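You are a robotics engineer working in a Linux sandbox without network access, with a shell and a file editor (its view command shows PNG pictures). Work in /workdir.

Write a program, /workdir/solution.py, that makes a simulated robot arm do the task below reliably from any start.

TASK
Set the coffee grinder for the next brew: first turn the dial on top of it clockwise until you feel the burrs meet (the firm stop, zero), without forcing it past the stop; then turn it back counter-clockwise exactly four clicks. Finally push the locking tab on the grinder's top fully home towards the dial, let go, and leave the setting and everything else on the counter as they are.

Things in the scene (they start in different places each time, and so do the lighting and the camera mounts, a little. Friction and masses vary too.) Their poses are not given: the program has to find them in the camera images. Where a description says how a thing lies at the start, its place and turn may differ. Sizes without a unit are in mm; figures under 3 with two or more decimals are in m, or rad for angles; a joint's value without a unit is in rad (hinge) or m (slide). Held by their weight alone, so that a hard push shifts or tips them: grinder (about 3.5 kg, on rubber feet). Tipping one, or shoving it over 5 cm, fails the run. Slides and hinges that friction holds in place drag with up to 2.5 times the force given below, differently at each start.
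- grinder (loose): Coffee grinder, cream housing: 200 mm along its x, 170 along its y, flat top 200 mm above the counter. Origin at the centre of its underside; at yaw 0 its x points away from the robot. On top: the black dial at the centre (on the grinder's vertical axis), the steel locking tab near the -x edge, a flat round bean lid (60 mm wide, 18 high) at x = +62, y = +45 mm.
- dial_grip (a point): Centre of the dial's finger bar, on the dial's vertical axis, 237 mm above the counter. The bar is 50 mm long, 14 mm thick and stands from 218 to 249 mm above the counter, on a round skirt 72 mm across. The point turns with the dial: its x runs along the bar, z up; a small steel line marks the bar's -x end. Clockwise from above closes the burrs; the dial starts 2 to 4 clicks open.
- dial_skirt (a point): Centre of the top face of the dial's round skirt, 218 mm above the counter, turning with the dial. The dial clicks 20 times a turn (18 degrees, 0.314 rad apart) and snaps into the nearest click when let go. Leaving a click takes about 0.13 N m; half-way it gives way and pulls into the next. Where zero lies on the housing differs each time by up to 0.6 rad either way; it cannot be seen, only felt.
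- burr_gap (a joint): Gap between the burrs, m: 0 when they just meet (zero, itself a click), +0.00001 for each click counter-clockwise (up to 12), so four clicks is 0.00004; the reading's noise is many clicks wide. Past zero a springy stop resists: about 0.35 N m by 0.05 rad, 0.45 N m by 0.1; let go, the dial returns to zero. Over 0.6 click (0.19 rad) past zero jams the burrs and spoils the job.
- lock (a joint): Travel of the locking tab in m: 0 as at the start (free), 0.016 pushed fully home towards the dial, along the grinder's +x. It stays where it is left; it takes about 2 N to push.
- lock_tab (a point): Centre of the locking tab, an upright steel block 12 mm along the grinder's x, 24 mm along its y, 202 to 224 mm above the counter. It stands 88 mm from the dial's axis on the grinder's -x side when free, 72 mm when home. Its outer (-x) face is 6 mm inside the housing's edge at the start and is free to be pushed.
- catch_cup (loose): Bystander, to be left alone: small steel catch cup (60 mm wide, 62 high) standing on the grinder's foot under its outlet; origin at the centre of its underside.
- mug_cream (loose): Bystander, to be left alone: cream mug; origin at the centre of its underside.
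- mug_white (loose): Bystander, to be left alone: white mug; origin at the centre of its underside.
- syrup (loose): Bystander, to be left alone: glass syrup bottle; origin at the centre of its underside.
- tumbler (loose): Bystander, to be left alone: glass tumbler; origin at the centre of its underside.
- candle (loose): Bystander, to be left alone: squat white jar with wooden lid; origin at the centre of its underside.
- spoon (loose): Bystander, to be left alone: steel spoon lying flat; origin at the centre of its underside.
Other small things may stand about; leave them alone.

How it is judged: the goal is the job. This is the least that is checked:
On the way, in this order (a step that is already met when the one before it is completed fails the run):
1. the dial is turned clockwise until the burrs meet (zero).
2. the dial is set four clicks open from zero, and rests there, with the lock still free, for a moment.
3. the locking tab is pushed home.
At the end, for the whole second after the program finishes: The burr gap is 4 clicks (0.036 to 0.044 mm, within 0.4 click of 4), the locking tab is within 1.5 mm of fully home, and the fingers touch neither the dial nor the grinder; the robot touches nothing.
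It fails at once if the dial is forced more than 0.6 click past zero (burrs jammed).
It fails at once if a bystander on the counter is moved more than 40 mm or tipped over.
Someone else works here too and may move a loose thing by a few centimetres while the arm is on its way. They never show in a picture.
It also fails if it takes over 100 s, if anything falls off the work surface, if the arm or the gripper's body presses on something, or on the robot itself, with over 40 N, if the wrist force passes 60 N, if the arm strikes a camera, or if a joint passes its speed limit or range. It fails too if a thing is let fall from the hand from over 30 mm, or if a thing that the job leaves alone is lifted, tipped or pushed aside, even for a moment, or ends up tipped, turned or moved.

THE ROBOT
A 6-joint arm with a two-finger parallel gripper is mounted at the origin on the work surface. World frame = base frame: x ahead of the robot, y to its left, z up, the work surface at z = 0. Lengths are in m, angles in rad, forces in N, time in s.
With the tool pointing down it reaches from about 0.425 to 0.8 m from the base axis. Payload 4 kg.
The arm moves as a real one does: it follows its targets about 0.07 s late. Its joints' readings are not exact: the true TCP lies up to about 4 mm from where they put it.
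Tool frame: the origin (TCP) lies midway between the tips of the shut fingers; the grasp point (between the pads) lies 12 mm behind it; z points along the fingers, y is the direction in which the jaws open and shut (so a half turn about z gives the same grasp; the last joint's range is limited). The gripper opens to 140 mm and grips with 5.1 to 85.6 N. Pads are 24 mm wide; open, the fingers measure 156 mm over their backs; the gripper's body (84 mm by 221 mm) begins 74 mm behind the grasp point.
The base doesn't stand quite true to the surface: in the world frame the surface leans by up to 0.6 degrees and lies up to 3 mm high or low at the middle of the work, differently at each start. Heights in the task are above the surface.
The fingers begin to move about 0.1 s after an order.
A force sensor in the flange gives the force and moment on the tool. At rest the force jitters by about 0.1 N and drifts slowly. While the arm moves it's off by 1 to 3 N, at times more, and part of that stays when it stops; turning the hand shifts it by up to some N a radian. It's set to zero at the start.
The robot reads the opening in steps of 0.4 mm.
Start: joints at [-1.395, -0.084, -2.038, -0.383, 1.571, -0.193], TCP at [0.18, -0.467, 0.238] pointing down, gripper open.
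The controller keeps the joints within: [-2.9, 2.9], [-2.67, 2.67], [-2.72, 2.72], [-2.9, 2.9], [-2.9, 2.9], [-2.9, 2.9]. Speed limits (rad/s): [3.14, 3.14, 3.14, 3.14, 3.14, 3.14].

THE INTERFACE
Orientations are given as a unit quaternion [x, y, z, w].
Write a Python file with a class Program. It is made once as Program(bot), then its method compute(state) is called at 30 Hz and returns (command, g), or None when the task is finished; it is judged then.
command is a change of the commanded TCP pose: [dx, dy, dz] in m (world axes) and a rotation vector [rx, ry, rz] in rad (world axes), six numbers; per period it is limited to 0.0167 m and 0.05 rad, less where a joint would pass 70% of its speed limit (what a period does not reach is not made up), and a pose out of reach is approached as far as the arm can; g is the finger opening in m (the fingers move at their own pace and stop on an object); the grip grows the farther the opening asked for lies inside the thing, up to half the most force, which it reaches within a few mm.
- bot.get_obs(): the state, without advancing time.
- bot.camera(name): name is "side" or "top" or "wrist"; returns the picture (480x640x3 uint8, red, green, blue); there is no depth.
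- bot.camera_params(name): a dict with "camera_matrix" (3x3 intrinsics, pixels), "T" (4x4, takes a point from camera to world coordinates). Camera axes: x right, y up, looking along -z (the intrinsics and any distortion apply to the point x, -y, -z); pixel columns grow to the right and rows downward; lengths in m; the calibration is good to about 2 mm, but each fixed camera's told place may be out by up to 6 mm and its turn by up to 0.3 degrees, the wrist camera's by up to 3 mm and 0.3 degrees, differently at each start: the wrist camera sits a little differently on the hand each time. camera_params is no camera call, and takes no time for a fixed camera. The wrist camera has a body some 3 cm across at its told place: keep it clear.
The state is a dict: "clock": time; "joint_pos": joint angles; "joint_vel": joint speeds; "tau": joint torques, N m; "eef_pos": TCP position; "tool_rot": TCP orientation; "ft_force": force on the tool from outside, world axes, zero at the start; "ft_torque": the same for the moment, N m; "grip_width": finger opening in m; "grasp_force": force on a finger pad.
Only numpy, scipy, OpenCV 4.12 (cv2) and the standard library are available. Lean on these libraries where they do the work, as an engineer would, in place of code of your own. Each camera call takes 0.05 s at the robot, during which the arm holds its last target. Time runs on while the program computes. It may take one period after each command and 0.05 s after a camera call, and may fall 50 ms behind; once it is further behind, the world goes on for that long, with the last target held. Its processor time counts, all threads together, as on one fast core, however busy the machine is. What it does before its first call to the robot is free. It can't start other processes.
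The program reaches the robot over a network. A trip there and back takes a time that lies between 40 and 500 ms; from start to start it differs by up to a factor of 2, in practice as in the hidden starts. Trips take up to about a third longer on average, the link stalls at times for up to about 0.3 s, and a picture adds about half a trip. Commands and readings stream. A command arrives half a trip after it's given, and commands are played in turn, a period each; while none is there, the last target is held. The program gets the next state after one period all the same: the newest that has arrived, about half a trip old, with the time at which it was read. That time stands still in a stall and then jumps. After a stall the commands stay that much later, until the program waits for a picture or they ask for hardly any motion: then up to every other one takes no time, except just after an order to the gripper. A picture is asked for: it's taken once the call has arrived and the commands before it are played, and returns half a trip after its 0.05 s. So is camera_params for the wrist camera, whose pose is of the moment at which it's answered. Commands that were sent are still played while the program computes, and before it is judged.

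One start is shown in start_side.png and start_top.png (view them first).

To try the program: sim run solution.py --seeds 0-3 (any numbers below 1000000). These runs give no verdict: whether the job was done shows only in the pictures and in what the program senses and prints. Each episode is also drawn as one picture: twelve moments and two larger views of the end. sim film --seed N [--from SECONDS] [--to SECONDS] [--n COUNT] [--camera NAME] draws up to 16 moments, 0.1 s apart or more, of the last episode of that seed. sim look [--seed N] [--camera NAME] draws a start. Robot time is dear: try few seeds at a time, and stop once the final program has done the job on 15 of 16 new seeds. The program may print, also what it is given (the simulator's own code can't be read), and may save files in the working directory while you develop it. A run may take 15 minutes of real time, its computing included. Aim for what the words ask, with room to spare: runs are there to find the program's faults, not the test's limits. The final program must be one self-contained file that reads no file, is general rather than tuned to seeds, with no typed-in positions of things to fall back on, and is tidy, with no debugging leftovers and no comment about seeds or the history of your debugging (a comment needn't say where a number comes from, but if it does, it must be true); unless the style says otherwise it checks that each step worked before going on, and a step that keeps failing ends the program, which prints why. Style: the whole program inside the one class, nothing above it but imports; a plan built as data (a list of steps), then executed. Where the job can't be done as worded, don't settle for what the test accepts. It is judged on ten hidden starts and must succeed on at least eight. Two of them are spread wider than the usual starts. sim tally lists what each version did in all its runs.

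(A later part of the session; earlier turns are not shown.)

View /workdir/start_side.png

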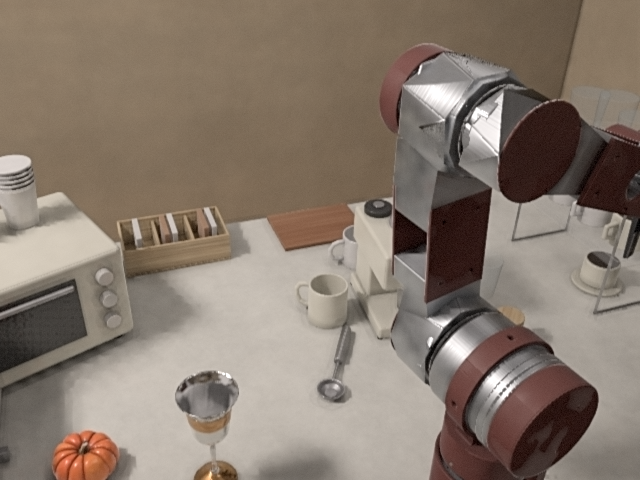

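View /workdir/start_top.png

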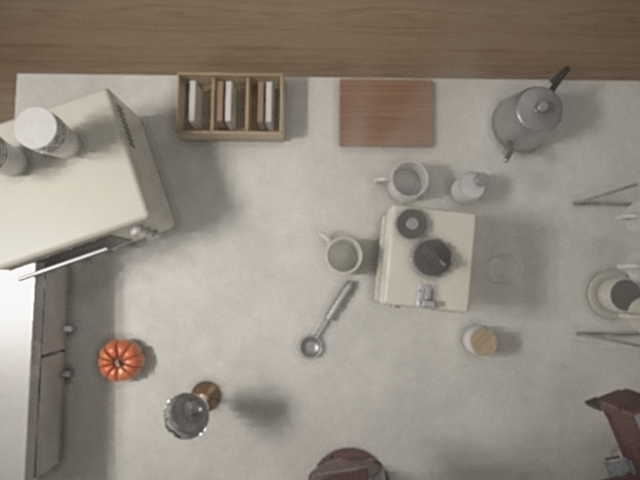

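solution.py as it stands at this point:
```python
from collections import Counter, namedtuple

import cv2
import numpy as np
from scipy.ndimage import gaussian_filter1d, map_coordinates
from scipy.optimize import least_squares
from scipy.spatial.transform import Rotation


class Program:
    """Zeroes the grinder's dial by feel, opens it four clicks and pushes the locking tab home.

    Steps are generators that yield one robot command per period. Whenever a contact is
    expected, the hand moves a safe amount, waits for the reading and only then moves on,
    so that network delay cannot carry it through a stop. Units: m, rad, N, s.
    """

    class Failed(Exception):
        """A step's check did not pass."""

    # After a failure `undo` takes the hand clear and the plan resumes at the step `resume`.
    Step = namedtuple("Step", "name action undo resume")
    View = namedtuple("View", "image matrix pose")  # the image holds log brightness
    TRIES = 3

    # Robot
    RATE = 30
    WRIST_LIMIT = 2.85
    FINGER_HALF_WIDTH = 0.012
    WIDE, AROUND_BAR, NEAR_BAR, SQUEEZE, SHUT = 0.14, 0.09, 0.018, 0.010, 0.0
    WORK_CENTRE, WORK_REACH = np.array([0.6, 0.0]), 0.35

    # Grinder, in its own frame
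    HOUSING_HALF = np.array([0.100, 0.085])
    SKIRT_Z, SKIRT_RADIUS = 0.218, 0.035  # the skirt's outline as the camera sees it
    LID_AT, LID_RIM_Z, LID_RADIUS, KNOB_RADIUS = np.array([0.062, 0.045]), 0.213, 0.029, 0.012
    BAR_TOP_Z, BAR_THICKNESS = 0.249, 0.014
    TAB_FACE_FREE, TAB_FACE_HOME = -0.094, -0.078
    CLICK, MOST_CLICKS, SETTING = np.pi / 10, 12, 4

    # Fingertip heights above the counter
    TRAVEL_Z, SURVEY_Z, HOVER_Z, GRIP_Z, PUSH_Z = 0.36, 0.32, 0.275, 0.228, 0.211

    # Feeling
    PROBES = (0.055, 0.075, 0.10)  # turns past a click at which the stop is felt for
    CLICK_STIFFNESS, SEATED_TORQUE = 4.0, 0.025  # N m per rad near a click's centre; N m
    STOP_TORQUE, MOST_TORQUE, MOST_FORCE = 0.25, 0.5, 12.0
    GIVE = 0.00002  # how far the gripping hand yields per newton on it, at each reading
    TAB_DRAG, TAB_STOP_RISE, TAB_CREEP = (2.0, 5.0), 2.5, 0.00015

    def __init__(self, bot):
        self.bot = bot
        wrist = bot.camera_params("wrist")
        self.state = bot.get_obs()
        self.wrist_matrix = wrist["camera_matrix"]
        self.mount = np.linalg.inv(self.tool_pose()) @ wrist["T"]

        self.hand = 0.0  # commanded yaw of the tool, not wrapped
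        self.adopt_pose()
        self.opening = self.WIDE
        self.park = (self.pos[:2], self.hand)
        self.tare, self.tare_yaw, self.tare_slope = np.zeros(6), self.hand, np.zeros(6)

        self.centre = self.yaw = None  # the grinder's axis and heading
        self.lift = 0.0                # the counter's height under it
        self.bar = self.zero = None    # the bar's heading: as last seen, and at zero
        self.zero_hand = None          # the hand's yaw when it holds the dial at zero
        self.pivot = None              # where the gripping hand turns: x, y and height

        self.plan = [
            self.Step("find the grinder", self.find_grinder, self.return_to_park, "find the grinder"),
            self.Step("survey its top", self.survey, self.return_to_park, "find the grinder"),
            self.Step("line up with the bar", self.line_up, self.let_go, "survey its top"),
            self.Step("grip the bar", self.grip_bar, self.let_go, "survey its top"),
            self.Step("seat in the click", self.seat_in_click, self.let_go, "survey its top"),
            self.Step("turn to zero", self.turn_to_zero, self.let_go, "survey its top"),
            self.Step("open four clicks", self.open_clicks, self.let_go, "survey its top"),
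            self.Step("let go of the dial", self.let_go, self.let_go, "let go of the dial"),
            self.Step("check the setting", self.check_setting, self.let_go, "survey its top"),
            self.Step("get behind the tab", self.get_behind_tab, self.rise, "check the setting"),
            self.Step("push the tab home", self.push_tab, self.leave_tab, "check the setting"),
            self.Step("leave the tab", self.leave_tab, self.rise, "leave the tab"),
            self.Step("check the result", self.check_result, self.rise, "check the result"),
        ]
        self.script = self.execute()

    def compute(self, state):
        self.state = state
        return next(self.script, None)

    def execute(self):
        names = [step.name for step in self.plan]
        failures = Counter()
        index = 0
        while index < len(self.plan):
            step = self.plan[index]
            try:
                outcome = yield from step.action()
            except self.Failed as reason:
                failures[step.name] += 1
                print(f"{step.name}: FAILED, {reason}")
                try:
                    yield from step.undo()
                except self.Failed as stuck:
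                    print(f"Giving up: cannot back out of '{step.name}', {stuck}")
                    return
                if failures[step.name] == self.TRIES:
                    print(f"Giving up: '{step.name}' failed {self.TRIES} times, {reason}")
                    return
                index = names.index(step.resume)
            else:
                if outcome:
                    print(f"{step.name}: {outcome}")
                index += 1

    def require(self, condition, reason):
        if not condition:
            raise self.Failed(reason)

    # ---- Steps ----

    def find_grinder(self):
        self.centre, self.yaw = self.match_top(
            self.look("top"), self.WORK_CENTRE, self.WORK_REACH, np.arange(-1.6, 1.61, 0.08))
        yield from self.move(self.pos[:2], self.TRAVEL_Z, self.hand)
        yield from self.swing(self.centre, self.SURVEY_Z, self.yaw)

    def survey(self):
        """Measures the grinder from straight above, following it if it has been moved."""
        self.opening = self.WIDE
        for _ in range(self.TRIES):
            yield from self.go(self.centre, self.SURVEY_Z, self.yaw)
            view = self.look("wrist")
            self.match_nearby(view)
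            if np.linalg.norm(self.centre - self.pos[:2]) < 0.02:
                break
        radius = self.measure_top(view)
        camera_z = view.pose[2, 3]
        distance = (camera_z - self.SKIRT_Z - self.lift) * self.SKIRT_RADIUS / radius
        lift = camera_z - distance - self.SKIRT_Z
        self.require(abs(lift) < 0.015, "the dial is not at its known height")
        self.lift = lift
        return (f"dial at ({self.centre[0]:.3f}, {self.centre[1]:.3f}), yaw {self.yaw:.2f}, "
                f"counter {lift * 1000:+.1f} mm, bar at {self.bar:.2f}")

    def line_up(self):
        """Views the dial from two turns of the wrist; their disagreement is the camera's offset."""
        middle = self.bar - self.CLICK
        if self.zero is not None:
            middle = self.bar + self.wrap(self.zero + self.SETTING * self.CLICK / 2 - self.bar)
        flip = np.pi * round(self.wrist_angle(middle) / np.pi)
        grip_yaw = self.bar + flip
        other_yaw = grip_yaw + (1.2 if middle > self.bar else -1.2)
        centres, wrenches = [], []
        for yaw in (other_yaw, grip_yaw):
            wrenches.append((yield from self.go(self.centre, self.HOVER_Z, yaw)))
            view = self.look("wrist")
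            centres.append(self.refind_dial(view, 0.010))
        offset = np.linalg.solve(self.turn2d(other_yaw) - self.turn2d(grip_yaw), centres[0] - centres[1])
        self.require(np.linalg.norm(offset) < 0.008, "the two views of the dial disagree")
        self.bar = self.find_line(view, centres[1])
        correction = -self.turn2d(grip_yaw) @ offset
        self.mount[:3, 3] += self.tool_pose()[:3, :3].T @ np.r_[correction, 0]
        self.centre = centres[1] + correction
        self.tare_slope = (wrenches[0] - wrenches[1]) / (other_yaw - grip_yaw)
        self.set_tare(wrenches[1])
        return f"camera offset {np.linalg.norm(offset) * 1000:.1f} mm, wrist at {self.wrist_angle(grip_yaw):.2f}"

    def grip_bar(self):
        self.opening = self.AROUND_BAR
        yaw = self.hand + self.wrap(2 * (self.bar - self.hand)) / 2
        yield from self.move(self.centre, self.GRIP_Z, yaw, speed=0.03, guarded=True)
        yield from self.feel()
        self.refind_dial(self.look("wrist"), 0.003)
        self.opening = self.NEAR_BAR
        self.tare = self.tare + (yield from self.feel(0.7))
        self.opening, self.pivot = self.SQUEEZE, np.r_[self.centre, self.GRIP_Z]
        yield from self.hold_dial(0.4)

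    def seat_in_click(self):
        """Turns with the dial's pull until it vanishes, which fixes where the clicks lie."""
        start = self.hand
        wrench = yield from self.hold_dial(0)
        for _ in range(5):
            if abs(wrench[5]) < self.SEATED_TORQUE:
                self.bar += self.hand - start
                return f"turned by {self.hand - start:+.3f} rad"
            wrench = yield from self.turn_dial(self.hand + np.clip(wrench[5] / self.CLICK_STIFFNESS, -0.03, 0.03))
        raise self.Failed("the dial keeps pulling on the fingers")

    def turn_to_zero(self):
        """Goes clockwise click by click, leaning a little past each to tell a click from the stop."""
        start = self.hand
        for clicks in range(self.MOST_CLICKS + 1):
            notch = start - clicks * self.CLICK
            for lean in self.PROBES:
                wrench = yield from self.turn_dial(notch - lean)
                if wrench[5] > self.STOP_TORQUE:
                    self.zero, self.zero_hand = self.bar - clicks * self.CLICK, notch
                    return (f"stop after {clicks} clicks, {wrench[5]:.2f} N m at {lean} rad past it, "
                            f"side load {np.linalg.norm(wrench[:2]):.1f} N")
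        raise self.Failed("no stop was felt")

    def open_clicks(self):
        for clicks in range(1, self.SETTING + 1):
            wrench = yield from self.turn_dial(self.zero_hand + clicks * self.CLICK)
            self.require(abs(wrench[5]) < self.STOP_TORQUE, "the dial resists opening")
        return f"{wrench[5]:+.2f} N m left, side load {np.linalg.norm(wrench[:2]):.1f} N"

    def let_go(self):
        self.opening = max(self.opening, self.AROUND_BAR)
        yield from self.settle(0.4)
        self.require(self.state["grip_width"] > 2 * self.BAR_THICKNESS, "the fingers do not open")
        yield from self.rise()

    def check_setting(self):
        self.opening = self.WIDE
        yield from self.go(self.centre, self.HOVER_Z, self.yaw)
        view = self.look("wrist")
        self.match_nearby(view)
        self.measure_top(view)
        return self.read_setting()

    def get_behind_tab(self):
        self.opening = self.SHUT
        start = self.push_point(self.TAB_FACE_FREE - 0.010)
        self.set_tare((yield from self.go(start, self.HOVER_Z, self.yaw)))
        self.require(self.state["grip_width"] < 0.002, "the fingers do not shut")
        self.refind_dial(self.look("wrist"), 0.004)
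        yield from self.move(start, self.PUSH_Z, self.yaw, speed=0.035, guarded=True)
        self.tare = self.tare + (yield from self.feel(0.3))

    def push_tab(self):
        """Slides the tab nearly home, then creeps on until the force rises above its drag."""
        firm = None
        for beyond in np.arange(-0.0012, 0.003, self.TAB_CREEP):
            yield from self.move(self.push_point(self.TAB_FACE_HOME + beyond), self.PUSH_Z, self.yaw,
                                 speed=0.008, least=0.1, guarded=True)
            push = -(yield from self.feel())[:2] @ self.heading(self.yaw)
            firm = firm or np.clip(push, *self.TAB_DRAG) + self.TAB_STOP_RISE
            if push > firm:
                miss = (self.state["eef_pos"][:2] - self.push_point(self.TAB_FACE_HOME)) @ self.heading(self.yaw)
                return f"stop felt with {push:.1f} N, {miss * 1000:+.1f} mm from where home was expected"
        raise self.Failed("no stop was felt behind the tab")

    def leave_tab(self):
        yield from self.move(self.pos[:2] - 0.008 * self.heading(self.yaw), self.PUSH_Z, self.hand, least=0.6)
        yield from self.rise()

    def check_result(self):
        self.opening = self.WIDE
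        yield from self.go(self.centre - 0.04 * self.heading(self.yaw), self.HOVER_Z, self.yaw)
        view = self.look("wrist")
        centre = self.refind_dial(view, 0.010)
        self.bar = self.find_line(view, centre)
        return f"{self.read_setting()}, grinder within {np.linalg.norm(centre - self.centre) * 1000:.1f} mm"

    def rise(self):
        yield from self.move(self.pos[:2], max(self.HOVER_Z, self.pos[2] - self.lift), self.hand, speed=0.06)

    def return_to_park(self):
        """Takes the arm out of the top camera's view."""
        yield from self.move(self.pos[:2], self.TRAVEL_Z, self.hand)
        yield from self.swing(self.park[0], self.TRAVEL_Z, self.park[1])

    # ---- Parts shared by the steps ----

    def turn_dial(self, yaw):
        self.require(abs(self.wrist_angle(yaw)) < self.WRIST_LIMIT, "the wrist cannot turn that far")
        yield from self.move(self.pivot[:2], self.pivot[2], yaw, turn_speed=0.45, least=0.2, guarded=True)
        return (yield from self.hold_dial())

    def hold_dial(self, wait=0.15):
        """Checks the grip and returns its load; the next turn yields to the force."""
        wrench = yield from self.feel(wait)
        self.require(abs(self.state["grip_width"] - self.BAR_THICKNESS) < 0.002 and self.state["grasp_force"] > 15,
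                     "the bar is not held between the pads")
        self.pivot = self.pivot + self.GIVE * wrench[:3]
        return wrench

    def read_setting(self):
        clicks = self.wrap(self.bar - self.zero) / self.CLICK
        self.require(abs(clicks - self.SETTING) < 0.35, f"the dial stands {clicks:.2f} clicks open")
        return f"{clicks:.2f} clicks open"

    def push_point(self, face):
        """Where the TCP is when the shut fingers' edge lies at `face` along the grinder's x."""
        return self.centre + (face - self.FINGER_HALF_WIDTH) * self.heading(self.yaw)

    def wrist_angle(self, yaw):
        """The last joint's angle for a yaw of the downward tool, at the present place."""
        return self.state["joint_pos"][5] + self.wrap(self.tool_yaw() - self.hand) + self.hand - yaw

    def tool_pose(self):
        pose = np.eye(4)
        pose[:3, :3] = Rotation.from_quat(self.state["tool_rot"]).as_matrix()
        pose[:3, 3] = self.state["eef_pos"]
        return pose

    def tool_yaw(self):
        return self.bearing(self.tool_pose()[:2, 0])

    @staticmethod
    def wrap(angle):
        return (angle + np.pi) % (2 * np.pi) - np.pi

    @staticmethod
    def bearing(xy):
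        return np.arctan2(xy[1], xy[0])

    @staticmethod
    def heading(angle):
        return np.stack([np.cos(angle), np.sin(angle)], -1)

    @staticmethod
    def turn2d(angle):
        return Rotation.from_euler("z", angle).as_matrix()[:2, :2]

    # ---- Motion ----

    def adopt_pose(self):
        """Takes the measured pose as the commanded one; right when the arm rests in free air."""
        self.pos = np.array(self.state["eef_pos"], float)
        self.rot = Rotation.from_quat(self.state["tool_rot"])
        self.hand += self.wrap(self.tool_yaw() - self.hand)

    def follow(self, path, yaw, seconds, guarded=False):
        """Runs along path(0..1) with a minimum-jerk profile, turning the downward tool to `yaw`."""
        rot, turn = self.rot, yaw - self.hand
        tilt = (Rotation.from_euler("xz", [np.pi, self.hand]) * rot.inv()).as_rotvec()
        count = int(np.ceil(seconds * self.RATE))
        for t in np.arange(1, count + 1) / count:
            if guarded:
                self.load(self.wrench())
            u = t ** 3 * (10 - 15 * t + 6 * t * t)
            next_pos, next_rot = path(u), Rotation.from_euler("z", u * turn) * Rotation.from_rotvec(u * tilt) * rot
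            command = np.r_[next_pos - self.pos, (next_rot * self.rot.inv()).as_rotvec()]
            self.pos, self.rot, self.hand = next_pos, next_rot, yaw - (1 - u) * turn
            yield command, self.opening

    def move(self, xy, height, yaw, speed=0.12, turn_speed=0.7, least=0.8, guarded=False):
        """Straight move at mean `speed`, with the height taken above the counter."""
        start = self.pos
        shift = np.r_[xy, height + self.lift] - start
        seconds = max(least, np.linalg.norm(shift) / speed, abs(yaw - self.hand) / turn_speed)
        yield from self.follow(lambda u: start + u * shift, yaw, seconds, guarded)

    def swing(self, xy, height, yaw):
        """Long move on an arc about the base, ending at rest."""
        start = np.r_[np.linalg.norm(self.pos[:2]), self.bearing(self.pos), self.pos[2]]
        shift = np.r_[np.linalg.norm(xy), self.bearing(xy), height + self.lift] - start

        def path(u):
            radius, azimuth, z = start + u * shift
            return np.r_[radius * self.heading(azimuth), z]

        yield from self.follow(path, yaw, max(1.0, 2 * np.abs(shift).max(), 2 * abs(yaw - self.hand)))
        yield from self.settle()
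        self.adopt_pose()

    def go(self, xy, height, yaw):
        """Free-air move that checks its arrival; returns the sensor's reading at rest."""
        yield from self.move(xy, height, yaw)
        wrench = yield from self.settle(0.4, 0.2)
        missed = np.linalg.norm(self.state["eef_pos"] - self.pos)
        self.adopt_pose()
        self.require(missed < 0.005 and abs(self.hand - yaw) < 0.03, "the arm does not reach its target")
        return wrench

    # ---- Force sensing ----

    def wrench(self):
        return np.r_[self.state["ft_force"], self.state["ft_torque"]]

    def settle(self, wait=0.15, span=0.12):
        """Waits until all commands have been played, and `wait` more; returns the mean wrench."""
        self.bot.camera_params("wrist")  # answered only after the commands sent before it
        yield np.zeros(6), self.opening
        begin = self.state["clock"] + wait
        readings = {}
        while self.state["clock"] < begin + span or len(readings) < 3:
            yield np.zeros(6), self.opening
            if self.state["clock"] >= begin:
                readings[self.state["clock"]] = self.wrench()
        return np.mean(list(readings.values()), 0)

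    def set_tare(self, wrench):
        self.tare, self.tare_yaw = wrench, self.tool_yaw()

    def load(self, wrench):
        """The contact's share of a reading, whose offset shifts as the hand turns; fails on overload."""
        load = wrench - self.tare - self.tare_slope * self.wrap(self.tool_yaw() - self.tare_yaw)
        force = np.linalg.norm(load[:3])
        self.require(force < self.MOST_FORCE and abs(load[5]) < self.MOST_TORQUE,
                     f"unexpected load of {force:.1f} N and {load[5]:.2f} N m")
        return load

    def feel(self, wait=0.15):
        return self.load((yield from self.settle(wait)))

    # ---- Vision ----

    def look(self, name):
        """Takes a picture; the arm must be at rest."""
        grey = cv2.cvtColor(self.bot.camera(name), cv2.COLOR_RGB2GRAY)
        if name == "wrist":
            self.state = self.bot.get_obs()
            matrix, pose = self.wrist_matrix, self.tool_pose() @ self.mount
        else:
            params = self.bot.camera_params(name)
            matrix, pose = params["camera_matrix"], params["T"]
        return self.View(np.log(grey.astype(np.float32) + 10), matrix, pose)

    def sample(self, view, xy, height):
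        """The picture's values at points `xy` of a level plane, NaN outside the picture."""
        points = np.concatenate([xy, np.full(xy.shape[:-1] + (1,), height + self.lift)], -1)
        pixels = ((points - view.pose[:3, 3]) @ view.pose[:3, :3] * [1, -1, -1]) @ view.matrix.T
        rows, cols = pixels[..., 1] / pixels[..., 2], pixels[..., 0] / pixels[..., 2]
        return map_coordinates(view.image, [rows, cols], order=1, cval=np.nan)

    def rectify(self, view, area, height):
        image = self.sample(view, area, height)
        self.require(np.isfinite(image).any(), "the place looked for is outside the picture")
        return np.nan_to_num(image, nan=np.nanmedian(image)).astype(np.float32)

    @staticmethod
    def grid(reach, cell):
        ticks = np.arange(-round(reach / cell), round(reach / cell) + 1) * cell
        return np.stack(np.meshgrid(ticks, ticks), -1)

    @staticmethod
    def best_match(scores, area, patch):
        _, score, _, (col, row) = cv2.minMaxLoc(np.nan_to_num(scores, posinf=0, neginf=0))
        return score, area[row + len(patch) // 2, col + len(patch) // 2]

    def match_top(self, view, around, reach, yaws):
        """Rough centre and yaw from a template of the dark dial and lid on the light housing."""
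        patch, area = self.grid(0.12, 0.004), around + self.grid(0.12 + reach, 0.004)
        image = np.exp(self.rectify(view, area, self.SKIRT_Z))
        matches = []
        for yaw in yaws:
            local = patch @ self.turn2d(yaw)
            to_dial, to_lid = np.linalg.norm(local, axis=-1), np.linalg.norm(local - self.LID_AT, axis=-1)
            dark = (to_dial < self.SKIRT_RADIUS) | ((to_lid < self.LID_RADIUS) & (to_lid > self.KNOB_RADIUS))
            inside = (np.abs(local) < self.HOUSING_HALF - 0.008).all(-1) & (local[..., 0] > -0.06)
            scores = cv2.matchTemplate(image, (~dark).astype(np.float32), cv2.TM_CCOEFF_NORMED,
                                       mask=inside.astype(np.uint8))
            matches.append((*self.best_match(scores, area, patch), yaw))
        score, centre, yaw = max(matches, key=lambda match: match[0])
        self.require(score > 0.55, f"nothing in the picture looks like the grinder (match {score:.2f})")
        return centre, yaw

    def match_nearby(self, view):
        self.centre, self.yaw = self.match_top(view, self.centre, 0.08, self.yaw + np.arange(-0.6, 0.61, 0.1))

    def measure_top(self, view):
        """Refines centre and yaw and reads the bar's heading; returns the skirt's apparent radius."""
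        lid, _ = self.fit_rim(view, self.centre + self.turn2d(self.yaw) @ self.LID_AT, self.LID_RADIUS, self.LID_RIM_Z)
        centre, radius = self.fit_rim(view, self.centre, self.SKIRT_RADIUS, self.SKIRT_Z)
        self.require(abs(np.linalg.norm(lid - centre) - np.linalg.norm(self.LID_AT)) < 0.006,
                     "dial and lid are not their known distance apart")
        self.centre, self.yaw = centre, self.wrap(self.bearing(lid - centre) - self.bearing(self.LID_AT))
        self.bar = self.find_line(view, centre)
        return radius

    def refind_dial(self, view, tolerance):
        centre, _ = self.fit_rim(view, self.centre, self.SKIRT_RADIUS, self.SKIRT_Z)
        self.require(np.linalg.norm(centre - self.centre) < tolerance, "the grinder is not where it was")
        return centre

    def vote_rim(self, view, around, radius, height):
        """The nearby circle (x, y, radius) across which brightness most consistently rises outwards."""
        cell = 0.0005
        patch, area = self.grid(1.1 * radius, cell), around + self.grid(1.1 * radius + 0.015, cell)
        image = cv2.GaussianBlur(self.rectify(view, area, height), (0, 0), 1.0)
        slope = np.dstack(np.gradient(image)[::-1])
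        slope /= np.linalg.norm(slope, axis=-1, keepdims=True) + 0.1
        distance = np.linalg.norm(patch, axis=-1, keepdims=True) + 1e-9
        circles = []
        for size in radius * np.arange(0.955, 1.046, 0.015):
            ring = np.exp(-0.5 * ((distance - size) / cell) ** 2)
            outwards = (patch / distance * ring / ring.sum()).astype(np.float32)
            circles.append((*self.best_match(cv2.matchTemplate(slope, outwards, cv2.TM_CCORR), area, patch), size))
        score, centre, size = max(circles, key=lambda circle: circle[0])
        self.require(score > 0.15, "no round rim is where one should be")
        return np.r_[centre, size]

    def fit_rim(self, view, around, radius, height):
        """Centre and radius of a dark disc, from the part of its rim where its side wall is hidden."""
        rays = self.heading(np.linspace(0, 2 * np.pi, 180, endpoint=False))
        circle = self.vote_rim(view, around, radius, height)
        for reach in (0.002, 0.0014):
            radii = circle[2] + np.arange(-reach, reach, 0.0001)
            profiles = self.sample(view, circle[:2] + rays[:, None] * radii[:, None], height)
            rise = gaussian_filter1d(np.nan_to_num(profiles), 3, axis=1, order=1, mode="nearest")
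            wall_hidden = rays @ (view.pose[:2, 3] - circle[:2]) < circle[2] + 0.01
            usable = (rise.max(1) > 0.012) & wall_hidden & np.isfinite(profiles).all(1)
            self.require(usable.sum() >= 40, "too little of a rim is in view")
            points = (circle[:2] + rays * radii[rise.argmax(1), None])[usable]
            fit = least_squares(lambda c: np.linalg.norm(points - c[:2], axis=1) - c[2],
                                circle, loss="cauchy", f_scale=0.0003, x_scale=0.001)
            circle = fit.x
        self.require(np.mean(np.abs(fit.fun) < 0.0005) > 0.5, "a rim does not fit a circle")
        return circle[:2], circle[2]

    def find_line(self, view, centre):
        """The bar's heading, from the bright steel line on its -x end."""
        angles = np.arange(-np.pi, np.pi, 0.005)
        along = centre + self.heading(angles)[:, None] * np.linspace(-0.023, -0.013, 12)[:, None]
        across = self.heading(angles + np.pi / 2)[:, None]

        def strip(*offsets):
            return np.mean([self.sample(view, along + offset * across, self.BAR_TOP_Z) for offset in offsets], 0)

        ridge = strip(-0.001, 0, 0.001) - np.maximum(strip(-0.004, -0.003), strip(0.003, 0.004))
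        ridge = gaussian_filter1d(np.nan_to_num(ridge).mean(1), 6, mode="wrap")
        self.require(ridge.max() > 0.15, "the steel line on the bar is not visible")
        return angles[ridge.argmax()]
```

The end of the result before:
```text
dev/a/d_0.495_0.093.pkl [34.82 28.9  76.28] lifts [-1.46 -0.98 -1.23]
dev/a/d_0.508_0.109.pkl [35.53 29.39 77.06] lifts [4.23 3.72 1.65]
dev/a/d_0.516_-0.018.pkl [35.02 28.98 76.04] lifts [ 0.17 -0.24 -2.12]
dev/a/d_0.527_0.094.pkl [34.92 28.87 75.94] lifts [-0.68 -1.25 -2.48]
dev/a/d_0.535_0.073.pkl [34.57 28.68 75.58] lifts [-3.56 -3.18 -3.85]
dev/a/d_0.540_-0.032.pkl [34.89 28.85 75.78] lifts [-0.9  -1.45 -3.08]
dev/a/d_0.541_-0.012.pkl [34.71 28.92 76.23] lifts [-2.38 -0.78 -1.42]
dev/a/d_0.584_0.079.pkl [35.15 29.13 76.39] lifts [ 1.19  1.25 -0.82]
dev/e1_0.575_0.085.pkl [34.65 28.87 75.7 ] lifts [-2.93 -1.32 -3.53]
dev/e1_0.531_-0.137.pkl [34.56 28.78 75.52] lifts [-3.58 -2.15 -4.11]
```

```bash
cd /workdir; cp solution.py dev/v_prev.py; python3 - <<'E'
s=open('solution.py').read()
def rep(a,b):
    global s
    assert s.count(a)==1,a
    s=s.replace(a,b)
rep('''        radius = self.measure_top(view)
        camera_z = view.pose[2, 3]
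        distance = (camera_z - self.SKIRT_Z - self.lift) * self.SKIRT_RADIUS / radius
        lift = camera_z - distance - self.SKIRT_Z
        self.require(abs(lift) < 0.015, "the dial is not at its known height")
        self.lift = lift
        return (f"dial at ({self.centre[0]:.3f}, {self.centre[1]:.3f}), yaw {self.yaw:.2f}, "
                f"counter {lift * 1000:+.1f} mm, bar at {self.bar:.2f}")
''','''        # The lid sets the scale first: at a free size the skirt can be confused with the steel ring round it.
        self.measure_lift(view, self.lid_centre(), self.LID_RADIUS, self.LID_RIM_Z, np.linspace(0.955, 1.045, 7))
        self.measure_lift(view, self.centre, self.SKIRT_RADIUS, self.SKIRT_Z)
        self.measure_top(view)
        return (f"dial at ({self.centre[0]:.3f}, {self.centre[1]:.3f}), yaw {self.yaw:.2f}, "
                f"counter {self.lift * 1000:+.1f} mm, bar at {self.bar:.2f}")
''')
rep('''    def push_point(self''','''    def lid_centre(self):
        return self.centre + self.turn2d(self.yaw) @ self.LID_AT

    def push_point(self''')
rep('''    def measure_top(self, view):
        """Refines centre and yaw and reads the bar's heading; returns the skirt's apparent radius."""
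        lid, _ = self.fit_rim(view, self.centre + self.turn2d(self.yaw) @ self.LID_AT, self.LID_RADIUS, self.LID_RIM_Z)
        centre, radius = self.fit_rim(''','''    def measure_lift(self, view, around, radius, height, scales=(1.0,)):
        """Corrects the counter's height from how large a disc of known radius appears."""
        _, apparent = self.fit_rim(view, around, radius, height, scales)
        lift = self.lift + (view.pose[2, 3] - height - self.lift) * (1 - radius / apparent)
        self.require(abs(lift) < 0.015, "the grinder's top is not at its known height")
        self.lift = lift

    def measure_top(self, view):
        """Refines centre and yaw and reads the bar's heading."""
        lid, _ = self.fit_rim(view, self.lid_centre(), self.LID_RADIUS, self.LID_RIM_Z)
        centre, _ = self.fit_rim(''')
rep('''        self.bar = self.find_line(view, centre)
        return radius
''','''        self.bar = self.find_line(view, centre)
''')
rep("def vote_rim(self, view, around, radius, height):","def vote_rim(self, view, around, radius, height, scales):")
rep("for size in radius * np.arange(0.955, 1.046, 0.015):","for size in radius * np.asarray(scales):")
rep("def fit_rim(self, view, around, radius, height):","def fit_rim(self, view, around, radius, height, scales=(1.0,)):")
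rep("self.vote_rim(view, around, radius, height)","self.vote_rim(view, around, radius, height, scales)")
rep("for reach in (0.002, 0.0014):","for reach in (0.0015, 0.0012):")
open('solution.py','w').write(s)
E
cat > t8.py <<'E'
import pickle,glob,cv2,numpy as np,sys
import solution
from solution import Program
np.set_printoptions(precision=2,suppress=True,linewidth=200)
P=Program.__new__(Program); last={}
ls=solution.least_squares
def spy(f,*a,**k):
    r=ls(f,*a,**k); last['res']=r.fun; return r
solution.least_squares=spy
o=Program.best_match
def bm(*a): r=o(*a); last['sc']=r[0]; return r
P.best_match=bm
for f in sorted(glob.glob('dev/a/d_*')):
    log,sh=pickle.load(open(f,'rb'))
    v=P.View(*sh[1][1]); P.centre,P.yaw,P.lift=sh[1][2],sh[1][3],0; P.match_nearby(v)
    P.measure_lift(v,P.lid_centre(),P.LID_RADIUS,P.LID_RIM_Z,np.linspace(.955,1.045,7)); l1=P.lift
    P.measure_lift(v,P.centre,P.SKIRT_RADIUS,P.SKIRT_Z); P.measure_top(v)
    print(f,np.array([l1,P.lift,sh[2][4]])*1e3)
    out=[]
    for n,v,c,yaw,lift,t in sh[2:]:
        v=P.View(*v); P.lift=lift
        cc,r=P.fit_rim(v,c+[.004,-.003],.035,.218); res=last['res']; sc=last['sc']
        P.find_line(v,cc) if len(res)>100 else 0
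        out.append('%.1f|r%.1f n%d i%.2f s%.2f'%(np.linalg.norm(cc-c)*1e3,r*1e3,len(res),np.mean(abs(res)<.0005),sc))
    print('   ','  '.join(out))
E
python3 t8.py
```

```text
dev/a/d_0.495_0.093.pkl [-0.99 -0.73 -1.45]
    4.9|r34.9 n123 i0.84 s0.46  3.6|r34.9 n114 i0.96 s0.41  0.2|r34.9 n108 i0.95 s0.35  0.3|r35.0 n126 i0.89 s0.45  1.2|r35.0 n88 i0.90 s0.20  0.3|r35.0 n169 i0.94 s0.34
dev/a/d_0.508_0.109.pkl [3.8  4.21 4.24]
    0.5|r34.9 n129 i0.98 s0.62  2.2|r34.9 n119 i0.92 s0.53  0.0|r35.0 n129 i0.97 s0.60  1.2|r34.8 n74 i0.89 s0.27  0.4|r34.9 n180 i0.97 s0.57
dev/a/d_0.516_-0.018.pkl [-0.26  0.22  0.12]
    1.0|r35.0 n128 i0.96 s0.57  1.0|r35.0 n117 i0.97 s0.51  0.0|r35.0 n129 i0.95 s0.56  0.8|r34.9 n68 i0.99 s0.26  0.3|r35.0 n179 i0.96 s0.53
dev/a/d_0.527_0.094.pkl [-1.26 -0.67 -0.62]
    1.0|r34.8 n129 i0.91 s0.56  1.0|r34.9 n119 i0.95 s0.50  0.2|r34.9 n102 i0.94 s0.40  0.1|r34.9 n128 i0.89 s0.58  1.2|r34.9 n75 i0.95 s0.27  0.3|r34.9 n180 i0.94 s0.56
dev/a/d_0.535_0.073.pkl [-3.24 -3.42 -3.77]
    0.8|r35.0 n128 i0.87 s0.50  4.0|r35.1 n120 i0.92 s0.43  0.1|r35.0 n130 i0.85 s0.51  1.0|r35.2 n64 i1.00 s0.22  0.3|r35.1 n177 i0.90 s0.46
dev/a/d_0.540_-0.032.pkl [-1.52 -0.89 -0.88]
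    2.3|r34.8 n127 i0.91 s0.55  1.5|r34.9 n122 i0.91 s0.50  0.4|r34.8 n105 i0.89 s0.42  0.2|r34.9 n128 i0.93 s0.56  1.4|r34.7 n78 i0.90 s0.24  0.3|r34.9 n180 i0.95 s0.52
dev/a/d_0.541_-0.012.pkl [-0.73 -2.32 -2.21]
    1.9|r35.2 n127 i0.89 s0.50  1.1|r35.1 n118 i0.96 s0.43  0.3|r35.0 n128 i0.83 s0.45  0.7|r35.1 n71 i0.97 s0.21  0.4|r35.2 n179 i0.90 s0.40
dev/a/d_0.584_0.079.pkl [1.31 1.18 1.17]
    0.4|r34.9 n128 i0.94 s0.61  0.7|r34.9 n117 i0.94 s0.53  0.0|r35.0 n128 i0.96 s0.63  1.2|r34.8 n74 i0.89 s0.26  0.3|r34.9 n180 i0.94 s0.57
```

```bash
cd /workdir; sed -i 's/score > 0.15, "no round/score > 0.08, "no round/; s/usable.sum() >= 40/usable.sum() >= 30/' solution.py
cat > t9.py <<'E'
import pickle,glob,cv2,numpy as np,sys
import solution
from solution import Program
P=Program.__new__(Program); last={}
g=solution.gaussian_filter1d
def spy(*a,**k): last['r']=g(*a,**k); return last['r']
solution.gaussian_filter1d=spy
for f in sorted(glob.glob('dev/a/d_*')):
    log,sh=pickle.load(open(f,'rb')); out=[]
    for i in (1,3,-3,-1):
        n,v,c,yaw,lift,t=sh[i]; v=P.View(*v); P.lift=sh[2][4]
        cc,_=P.fit_rim(v,sh[2][2],.035,.218); P.find_line(v,cc); r=last['r']; r=np.roll(r,-r.argmax())
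        out.append('%.2f/%.2f'%(r[0],r[50:-50].max()))
    n,v,c,yaw,lift,t=sh[-2]; v=P.View(*v); P.lift=lift; missed=0
    for d in (.012,.02,.03,.05):
        for a in np.arange(8)*np.pi/4:
            P.centre=c+d*P.heading(a)
            try: P.refind_dial(v,.004); missed+=1
            except P.Failed: pass
    print(f,out,'moves missed',missed)
E
python3 t9.py
```

```text
dev/a/d_0.495_0.093.pkl ['0.34/0.02', '0.46/0.06', '0.39/-0.01', '0.44/0.04'] moves missed 0
dev/a/d_0.508_0.109.pkl ['0.68/0.13', '0.77/0.03', '0.64/0.05', '0.69/0.02'] moves missed 0
dev/a/d_0.516_-0.018.pkl ['0.58/0.00', '0.55/0.03', '0.56/0.00', '0.57/0.01'] moves missed 0
dev/a/d_0.527_0.094.pkl ['0.72/0.02', '0.62/0.01', '0.71/0.04', '0.68/0.07'] moves missed 0
dev/a/d_0.535_0.073.pkl ['0.59/0.00', '0.58/0.03', '0.59/0.01', '0.48/0.07'] moves missed 0
dev/a/d_0.540_-0.032.pkl ['0.63/0.00', '0.44/0.03', '0.62/0.08', '0.60/0.03'] moves missed 0
dev/a/d_0.541_-0.012.pkl ['0.45/-0.01', '0.45/0.01', '0.50/-0.01', '0.57/0.02'] moves missed 0
dev/a/d_0.584_0.079.pkl ['0.60/0.07', '0.57/0.01', '0.58/0.08', '0.56/0.05'] moves missed 0
```

```bash
cd /workdir; sim run solution.py --seeds 400-407 > dev/f1.txt; grep -v "drawn\|printed" dev/f1.txt
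```

```text
seed 400: ran (49.65 s, 1.7 s of it while the program computed)
  peaks (forces smoothed over 0.04 s; joint_speed as a share of its limit): {'wrist_N': 7.53, 'joint_speed': 0.42}
    survey its top: dial at (0.499, -0.084), yaw -0.57, counter +0.7 mm, bar at 0.13
    line up with the bar: camera offset 2.1 mm, wrist at -0.49
    seat in the click: turned by -0.010 rad
    turn to zero: stop after 2 clicks, 0.30 N m at 0.055 rad past it, side load 1.9 N
    open four clicks: +0.02 N m left, side load 1.9 N
    check the setting: 3.94 clicks open
    push the tab home: stop felt with 7.2 N, +0.1 mm from where home was expected
    check the result: 3.96 clicks open, grinder within 0.3 mm
seed 401: ran (51.31 s, 1.69 s of it while the program computed)
  peaks (forces smoothed over 0.04 s; joint_speed as a share of its limit): {'wrist_N': 7.37, 'joint_speed': 0.41}
    survey its top: dial at (0.536, -0.070), yaw -0.36, counter -1.3 mm, bar at 0.71
    line up with the bar: camera offset 2.8 mm, wrist at -1.02
    seat in the click: turned by +0.000 rad
    turn to zero: stop after 4 clicks, 0.29 N m at 0.055 rad past it, side load 1.8 N
    open four clicks: -0.00 N m left, side load 1.0 N
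    check the setting: 4.00 clicks open
    push the tab home: stop felt with 7.0 N, +0.1 mm from where home was expected
    check the result: 4.03 clicks open, grinder within 0.2 mm
seed 402: ran (49.68 s, 2.06 s of it while the program computed)
  peaks (forces smoothed over 0.04 s; joint_speed as a share of its limit): {'wrist_N': 9.29, 'joint_speed': 0.41}
    survey its top: dial at (0.512, 0.139), yaw 0.22, counter -2.1 mm, bar at 1.25
    line up with the bar: camera offset 1.2 mm, wrist at -1.17
    seat in the click: turned by +0.006 rad
    turn to zero: stop after 2 clicks, 0.30 N m at 0.055 rad past it, side load 1.4 N
    open four clicks: -0.03 N m left, side load 1.3 N
    check the setting: 3.92 clicks open
    push the tab home: stop felt with 8.4 N, +0.1 mm from where home was expected
    check the result: 3.95 clicks open, grinder within 0.3 mm
seed 403: ran (56.43 s, 1.97 s of it while the program computed)
  peaks (forces smoothed over 0.04 s; joint_speed as a share of its limit): {'wrist_N': 8.46, 'joint_speed': 0.41}
    survey its top: dial at (0.502, 0.147), yaw 0.44, counter -1.5 mm, bar at 1.51
    line up with the bar: camera offset 3.9 mm, wrist at -1.41
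    seat in the click: turned by -0.012 rad
    turn to zero: stop after 3 clicks, 0.29 N m at 0.055 rad past it, side load 1.4 N
    open four clicks: -0.00 N m left, side load 3.0 N
    check the setting: 3.96 clicks open
    push the tab home: stop felt with 8.1 N, +0.2 mm from where home was expected
    check the result: 3.99 clicks open, grinder within 0.2 mm
seed 404: ran (51.31 s, 1.27 s of it while the program computed)
  peaks (forces smoothed over 0.04 s; joint_speed as a share of its limit): {'wrist_N': 8.72, 'joint_speed': 0.41}
    survey its top: dial at (0.557, -0.012), yaw 0.05, counter -2.9 mm, bar at 0.85
    line up with the bar: camera offset 4.4 mm, wrist at -1.04
    seat in the click: turned by +0.013 rad
    turn to zero: stop after 3 clicks, 0.28 N m at 0.055 rad past it, side load 1.1 N
    open four clicks: -0.00 N m left, side load 0.7 N
    check the setting: 3.86 clicks open
    push the tab home: stop felt with 7.4 N, +0.0 mm from where home was expected
    check the result: 3.93 clicks open, grinder within 0.3 mm
seed 405: ran (53.38 s, 1.53 s of it while the program computed)
  peaks (forces smoothed over 0.04 s; joint_speed as a share of its limit): {'wrist_N': 7.48, 'joint_speed': 0.41}
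    survey its top: dial at (0.561, 0.014), yaw -0.59, counter -2.2 mm, bar at 0.29
    line up with the bar: camera offset 2.3 mm, wrist at -0.44
    seat in the click: turned by +0.000 rad
    turn to zero: stop after 3 clicks, 0.34 N m at 0.055 rad past it, side load 0.9 N
    open four clicks: +0.03 N m left, side load 2.1 N
    check the setting: 3.99 clicks open
    push the tab home: stop felt with 6.4 N, +0.2 mm from where home was expected
    check the result: 4.00 clicks open, grinder within 0.4 mm
seed 406: ran (49.81 s, 1.47 s of it while the program computed)
  peaks (forces smoothed over 0.04 s; joint_speed as a share of its limit): {'wrist_N': 11.33, 'joint_speed': 0.41}
    survey its top: dial at (0.535, 0.098), yaw 0.06, counter +0.1 mm, bar at 0.15
    line up with the bar: camera offset 3.6 mm, wrist at -0.14
    seat in the click: turned by -0.007 rad
    turn to zero: stop after 2 clicks, 0.30 N m at 0.055 rad past it, side load 1.8 N
    open four clicks: -0.02 N m left, side load 2.8 N
    check the setting: 4.01 clicks open
    push the tab home: stop felt with 7.3 N, +0.1 mm from where home was expected
    check the result: 4.06 clicks open, grinder within 0.4 mm
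seed 407: ran (52.18 s, 1.65 s of it while the program computed)
  peaks (forces smoothed over 0.04 s; joint_speed as a share of its limit): {'wrist_N': 8.13, 'joint_speed': 0.41}
    survey its top: dial at (0.515, -0.054), yaw 0.06, counter -1.3 mm, bar at 0.46
    line up with the bar: camera offset 2.9 mm, wrist at -0.75
    seat in the click: turned by +0.007 rad
    turn to zero: stop after 3 clicks, 0.29 N m at 0.055 rad past it, side load 1.8 N
    open four clicks: -0.02 N m left, side load 2.0 N
    check the setting: 3.95 clicks open
    push the tab home: stop felt with 7.3 N, +0.2 mm from where home was expected
    check the result: 3.95 clicks open, grinder within 0.2 mm
8 run
```

```bash
cd /workdir; sim run solution.py --seeds 408-415 > dev/f2.txt; grep -v "drawn\|printed" dev/f2.txt; python3 - <<'E'
import re,cv2,numpy as np
fs=re.findall(r'/workdir\S+png',open('dev/f1.txt').read()+open('dev/f2.txt').read())
c=[cv2.imread(f)[675:1030,60:520] for f in fs]
cv2.imwrite('m.png',np.vstack([np.hstack(c[i:i+4]) for i in range(0,16,4)]))
E
sim tally
```

View /workdir/m.png

```text
seed 408: ran (51.15 s, 1.56 s of it while the program computed)
  peaks (forces smoothed over 0.04 s; joint_speed as a share of its limit): {'wrist_N': 6.39, 'joint_speed': 0.42}
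    survey its top: dial at (0.520, 0.031), yaw 0.40, counter -3.0 mm, bar at 0.66
    line up with the bar: camera offset 1.3 mm, wrist at -0.78
    seat in the click: turned by -0.009 rad
    turn to zero: stop after 2 clicks, 0.30 N m at 0.055 rad past it, side load 0.9 N
    open four clicks: -0.01 N m left, side load 0.1 N
    check the setting: 3.94 clicks open
    push the tab home: stop felt with 6.1 N, +0.1 mm from where home was expected
    check the result: 3.97 clicks open, grinder within 0.3 mm
seed 409: ran (51.73 s, 1.53 s of it while the program computed)
  peaks (forces smoothed over 0.04 s; joint_speed as a share of its limit): {'wrist_N': 7.18, 'joint_speed': 0.41}
    survey its top: dial at (0.555, -0.030), yaw 0.33, counter -2.0 mm, bar at 0.58
    line up with the bar: camera offset 2.5 mm, wrist at -0.81
    seat in the click: turned by +0.000 rad
    turn to zero: stop after 2 clicks, 0.29 N m at 0.055 rad past it, side load 1.5 N
    open four clicks: -0.01 N m left, side load 0.3 N
    check the setting: 3.94 clicks open
    push the tab home: stop felt with 6.7 N, +0.1 mm from where home was expected
    check the result: 3.94 clicks open, grinder within 0.3 mm
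seed 410: ran (57.73 s, 1.98 s of it while the program computed)
  peaks (forces smoothed over 0.04 s; joint_speed as a share of its limit): {'wrist_N': 6.25, 'joint_speed': 0.41}
    survey its top: dial at (0.562, -0.095), yaw 0.30, counter -1.7 mm, bar at 1.84
    line up with the bar: camera offset 1.7 mm, wrist at 0.96
    seat in the click: turned by -0.010 rad
    turn to zero: stop after 4 clicks, 0.34 N m at 0.055 rad past it, side load 1.3 N
    open four clicks: +0.00 N m left, side load 1.0 N
    check the setting: 3.86 clicks open
    push the tab home: stop felt with 6.2 N, -0.1 mm from where home was expected
    check the result: 3.92 clicks open, grinder within 0.5 mm
seed 411: ran (53.48 s, 1.97 s of it while the program computed)
  peaks (forces smoothed over 0.04 s; joint_speed as a share of its limit): {'wrist_N': 8.75, 'joint_speed': 0.42}
    survey its top: dial at (0.522, 0.144), yaw 0.05, counter -1.3 mm, bar at 1.45
    line up with the bar: camera offset 1.4 mm, wrist at -1.36
    seat in the click: turned by +0.006 rad
    turn to zero: stop after 3 clicks, 0.29 N m at 0.055 rad past it, side load 0.6 N
    open four clicks: +0.01 N m left, side load 2.4 N
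    check the setting: 3.98 clicks open
    push the tab home: stop felt with 7.3 N, +0.2 mm from where home was expected
    check the result: 4.00 clicks open, grinder within 0.3 mm
seed 412: ran (53.1 s, 1.41 s of it while the program computed)
  peaks (forces smoothed over 0.04 s; joint_speed as a share of its limit): {'wrist_N': 6.71, 'joint_speed': 0.41}
    survey its top: dial at (0.575, 0.009), yaw 0.11, counter -3.1 mm, bar at 0.82
    line up with the bar: camera offset 2.0 mm, wrist at -0.97
    seat in the click: turned by -0.009 rad
    turn to zero: stop after 4 clicks, 0.26 N m at 0.055 rad past it, side load 1.9 N
    open four clicks: -0.02 N m left, side load 1.9 N
    check the setting: 3.95 clicks open
    push the tab home: stop felt with 6.4 N, +0.2 mm from where home was expected
    check the result: 4.00 clicks open, grinder within 0.4 mm
seed 413: ran (54.08 s, 1.18 s of it while the program computed)
  peaks (forces smoothed over 0.04 s; joint_speed as a share of its limit): {'wrist_N': 7.3, 'joint_speed': 0.41}
    survey its top: dial at (0.494, 0.107), yaw -0.19, counter +0.2 mm, bar at 1.63
    line up with the bar: camera offset 1.3 mm, wrist at -1.61
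    seat in the click: turned by +0.008 rad
    turn to zero: stop after 4 clicks, 0.31 N m at 0.055 rad past it, side load 0.7 N
    open four clicks: -0.01 N m left, side load 3.2 N
    check the setting: 3.91 clicks open
    push the tab home: stop felt with 6.7 N, -0.0 mm from where home was expected
    check the result: 3.98 clicks open, grinder within 0.6 mm
seed 414: ran (52.21 s, 1.48 s of it while the program computed)
  peaks (forces smoothed over 0.04 s; joint_speed as a share of its limit): {'wrist_N': 6.21, 'joint_speed': 0.42}
    survey its top: dial at (0.491, 0.149), yaw 0.50, counter -1.5 mm, bar at 1.18
    line up with the bar: camera offset 0.7 mm, wrist at -1.08
    seat in the click: turned by +0.008 rad
    turn to zero: stop after 2 clicks, 0.30 N m at 0.055 rad past it, side load 3.2 N
    open four clicks: -0.02 N m left, side load 1.2 N
    check the setting: 3.96 clicks open
    push the tab home: stop felt with 6.1 N, +0.2 mm from where home was expected
    check the result: 3.98 clicks open, grinder within 0.3 mm
seed 415: ran (50.45 s, 1.57 s of it while the program computed)
  peaks (forces smoothed over 0.04 s; joint_speed as a share of its limit): {'wrist_N': 10.07, 'joint_speed': 0.41}
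    survey its top: dial at (0.538, -0.012), yaw 0.05, counter -2.9 mm, bar at 0.83
    line up with the bar: camera offset 2.6 mm, wrist at -1.03
    seat in the click: turned by +0.008 rad
    turn to zero: stop after 3 clicks, 0.32 N m at 0.055 rad past it, side load 2.3 N
    open four clicks: -0.01 N m left, side load 3.5 N
    check the setting: 3.90 clicks open
    push the tab home: stop felt with 6.1 N, +0.0 mm from where home was expected
    check the result: 3.95 clicks open, grinder within 0.5 mm
8 run
version 1, p0.py: 1 runs, on seeds 0; peak wrist force 3 N, highest fall 0 mm, largest shift of a thing to be left alone 0 mm
version 2, p1.py: 2 runs, on seeds 0-1; peak wrist force 3 N, highest fall 0 mm, largest shift of a thing to be left alone 0 mm
version 3, run_exp.py: 2 runs, on seeds 2-3; peak wrist force 5 N, highest fall 0 mm, largest shift of a thing to be left alone 0 mm
version 4, run_exp.py: 2 runs, on seeds 2-3; peak wrist force 16 N, highest fall 0 mm, largest shift of a thing to be left alone 0 mm
version 5, run_dbg.py: 4 runs, on seeds 4-7; peak wrist force 12 N, highest fall 0 mm, largest shift of a thing to be left alone 0 mm
version 6, run_dbg.py: 4 runs, on seeds 5,8-10; peak wrist force 12 N, highest fall 0 mm, largest shift of a thing to be left alone 0 mm
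version 7, run_inj.py: 1 runs, on seeds 8; peak wrist force 8 N, highest fall 0 mm, largest shift of a thing to be left alone 0 mm
version 8, run_inj.py: 2 runs, on seeds 8,10; peak wrist force 8 N, highest fall 0 mm, largest shift of a thing to be left alone 0 mm
version 9, solution.py: 8 runs, on seeds 300-307; peak wrist force 10 N, highest fall 0 mm, largest shift of a thing to be left alone 0 mm
version 10, run_dbg.py: 1 runs, on seeds 302; peak wrist force 8 N, highest fall 0 mm, largest shift of a thing to be left alone 0 mm
version 11, solution.py as it stands: 16 runs, on seeds 400-415; peak wrist force 11 N, highest fall 0 mm, largest shift of a thing to be left alone 0 mm
```

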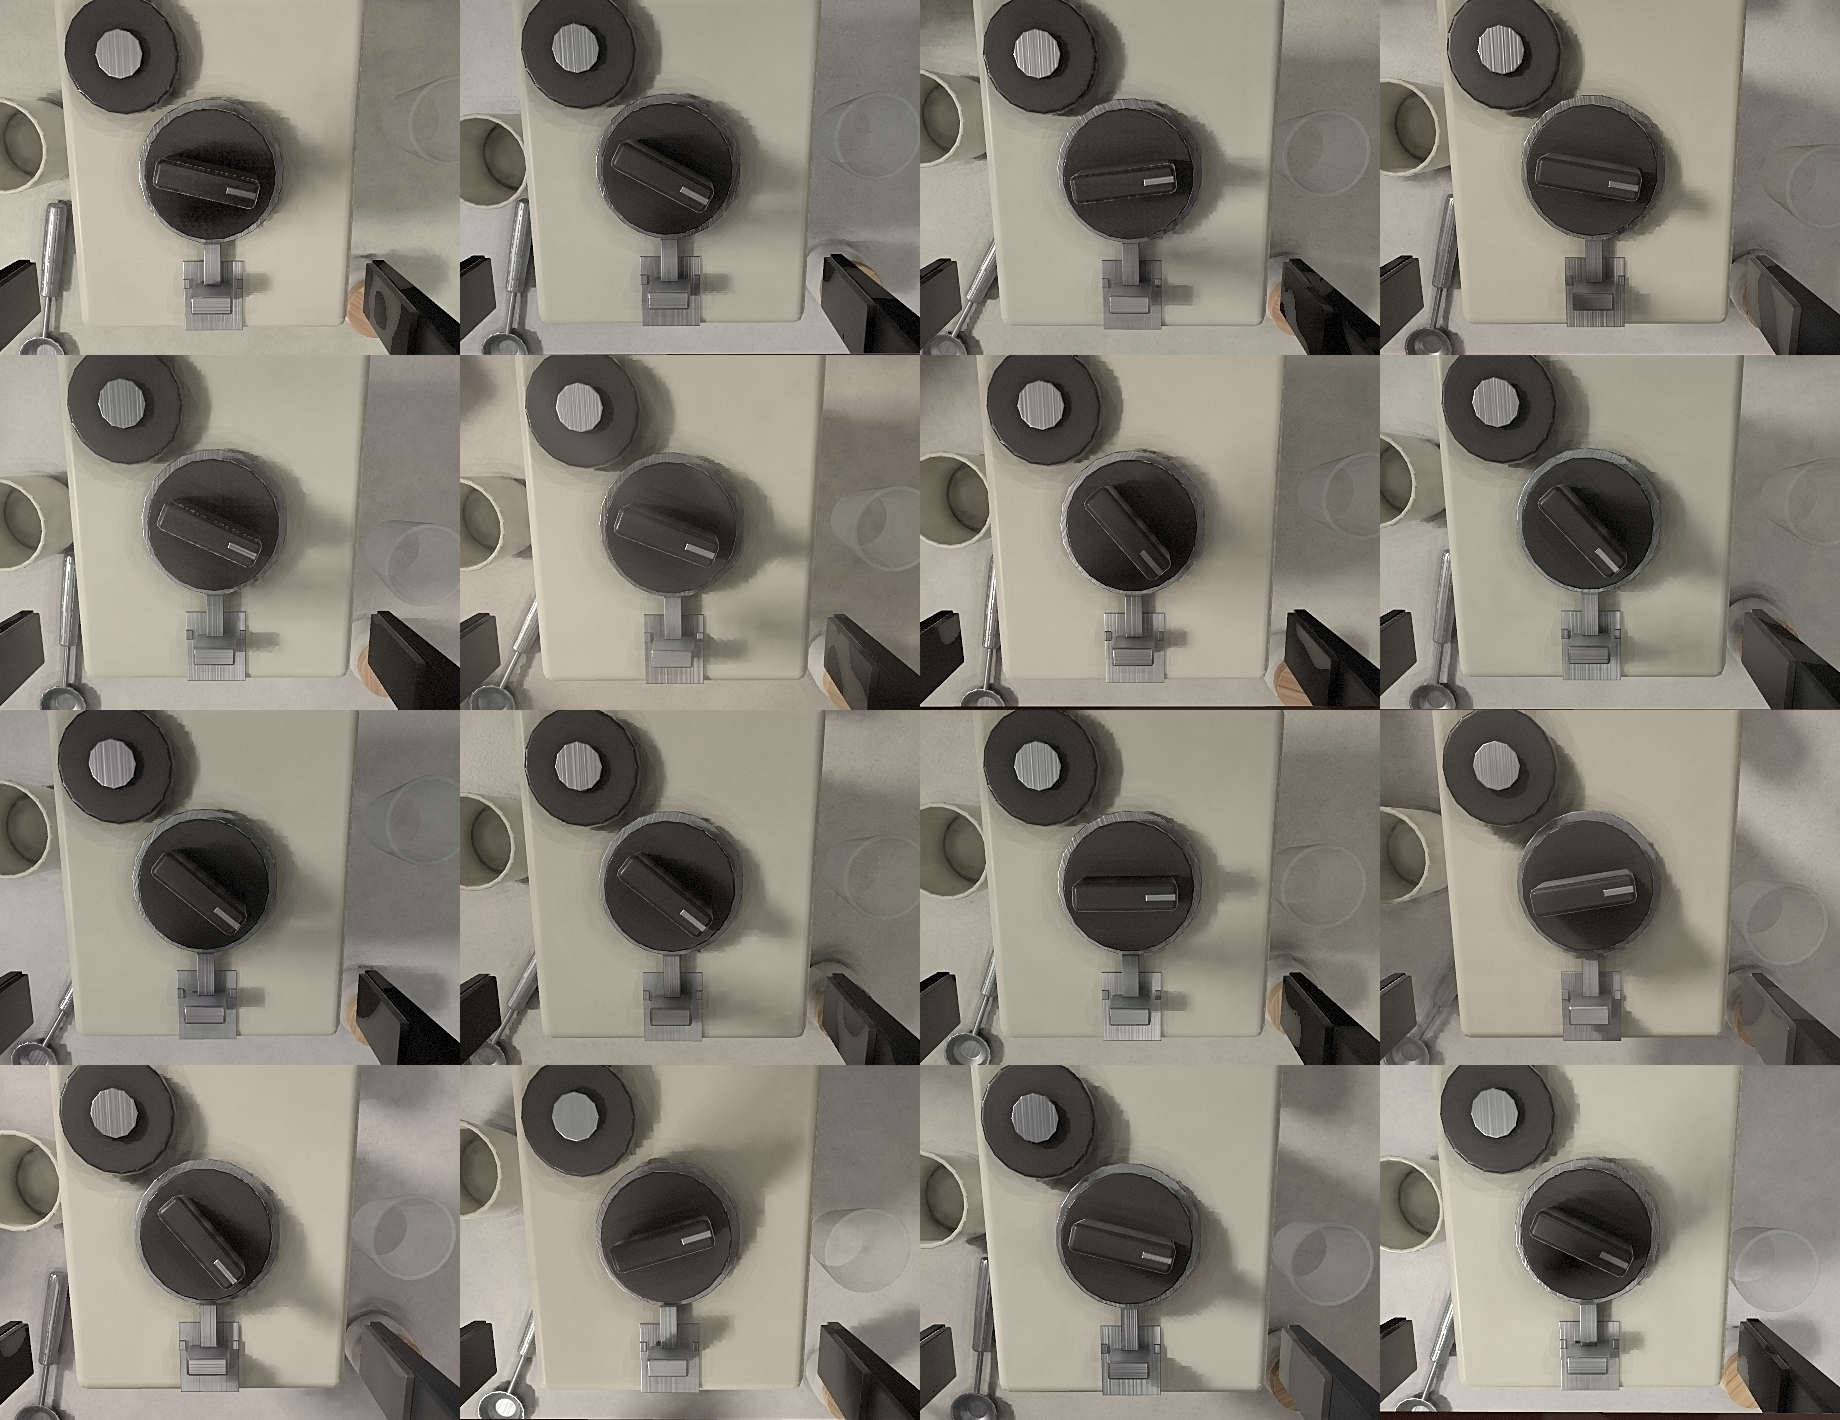

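```bash
cd /workdir; mv p0.py p1.py v*.py t[0-9].py exp1.py dbg.py inj*.py run_*.py m*.png dev/; rm -rf __pycache__; ls; grep -n -i "dbg\|seed\|open(\|pickle" solution.py; sim tally | tail -1
```

```text
dev
pics
solution.py
start_side.png
start_top.png
version 11, solution.py as it stands: 16 runs, on seeds 400-415; peak wrist force 11 N, highest fall 0 mm, largest shift of a thing to be left alone 0 mm
```

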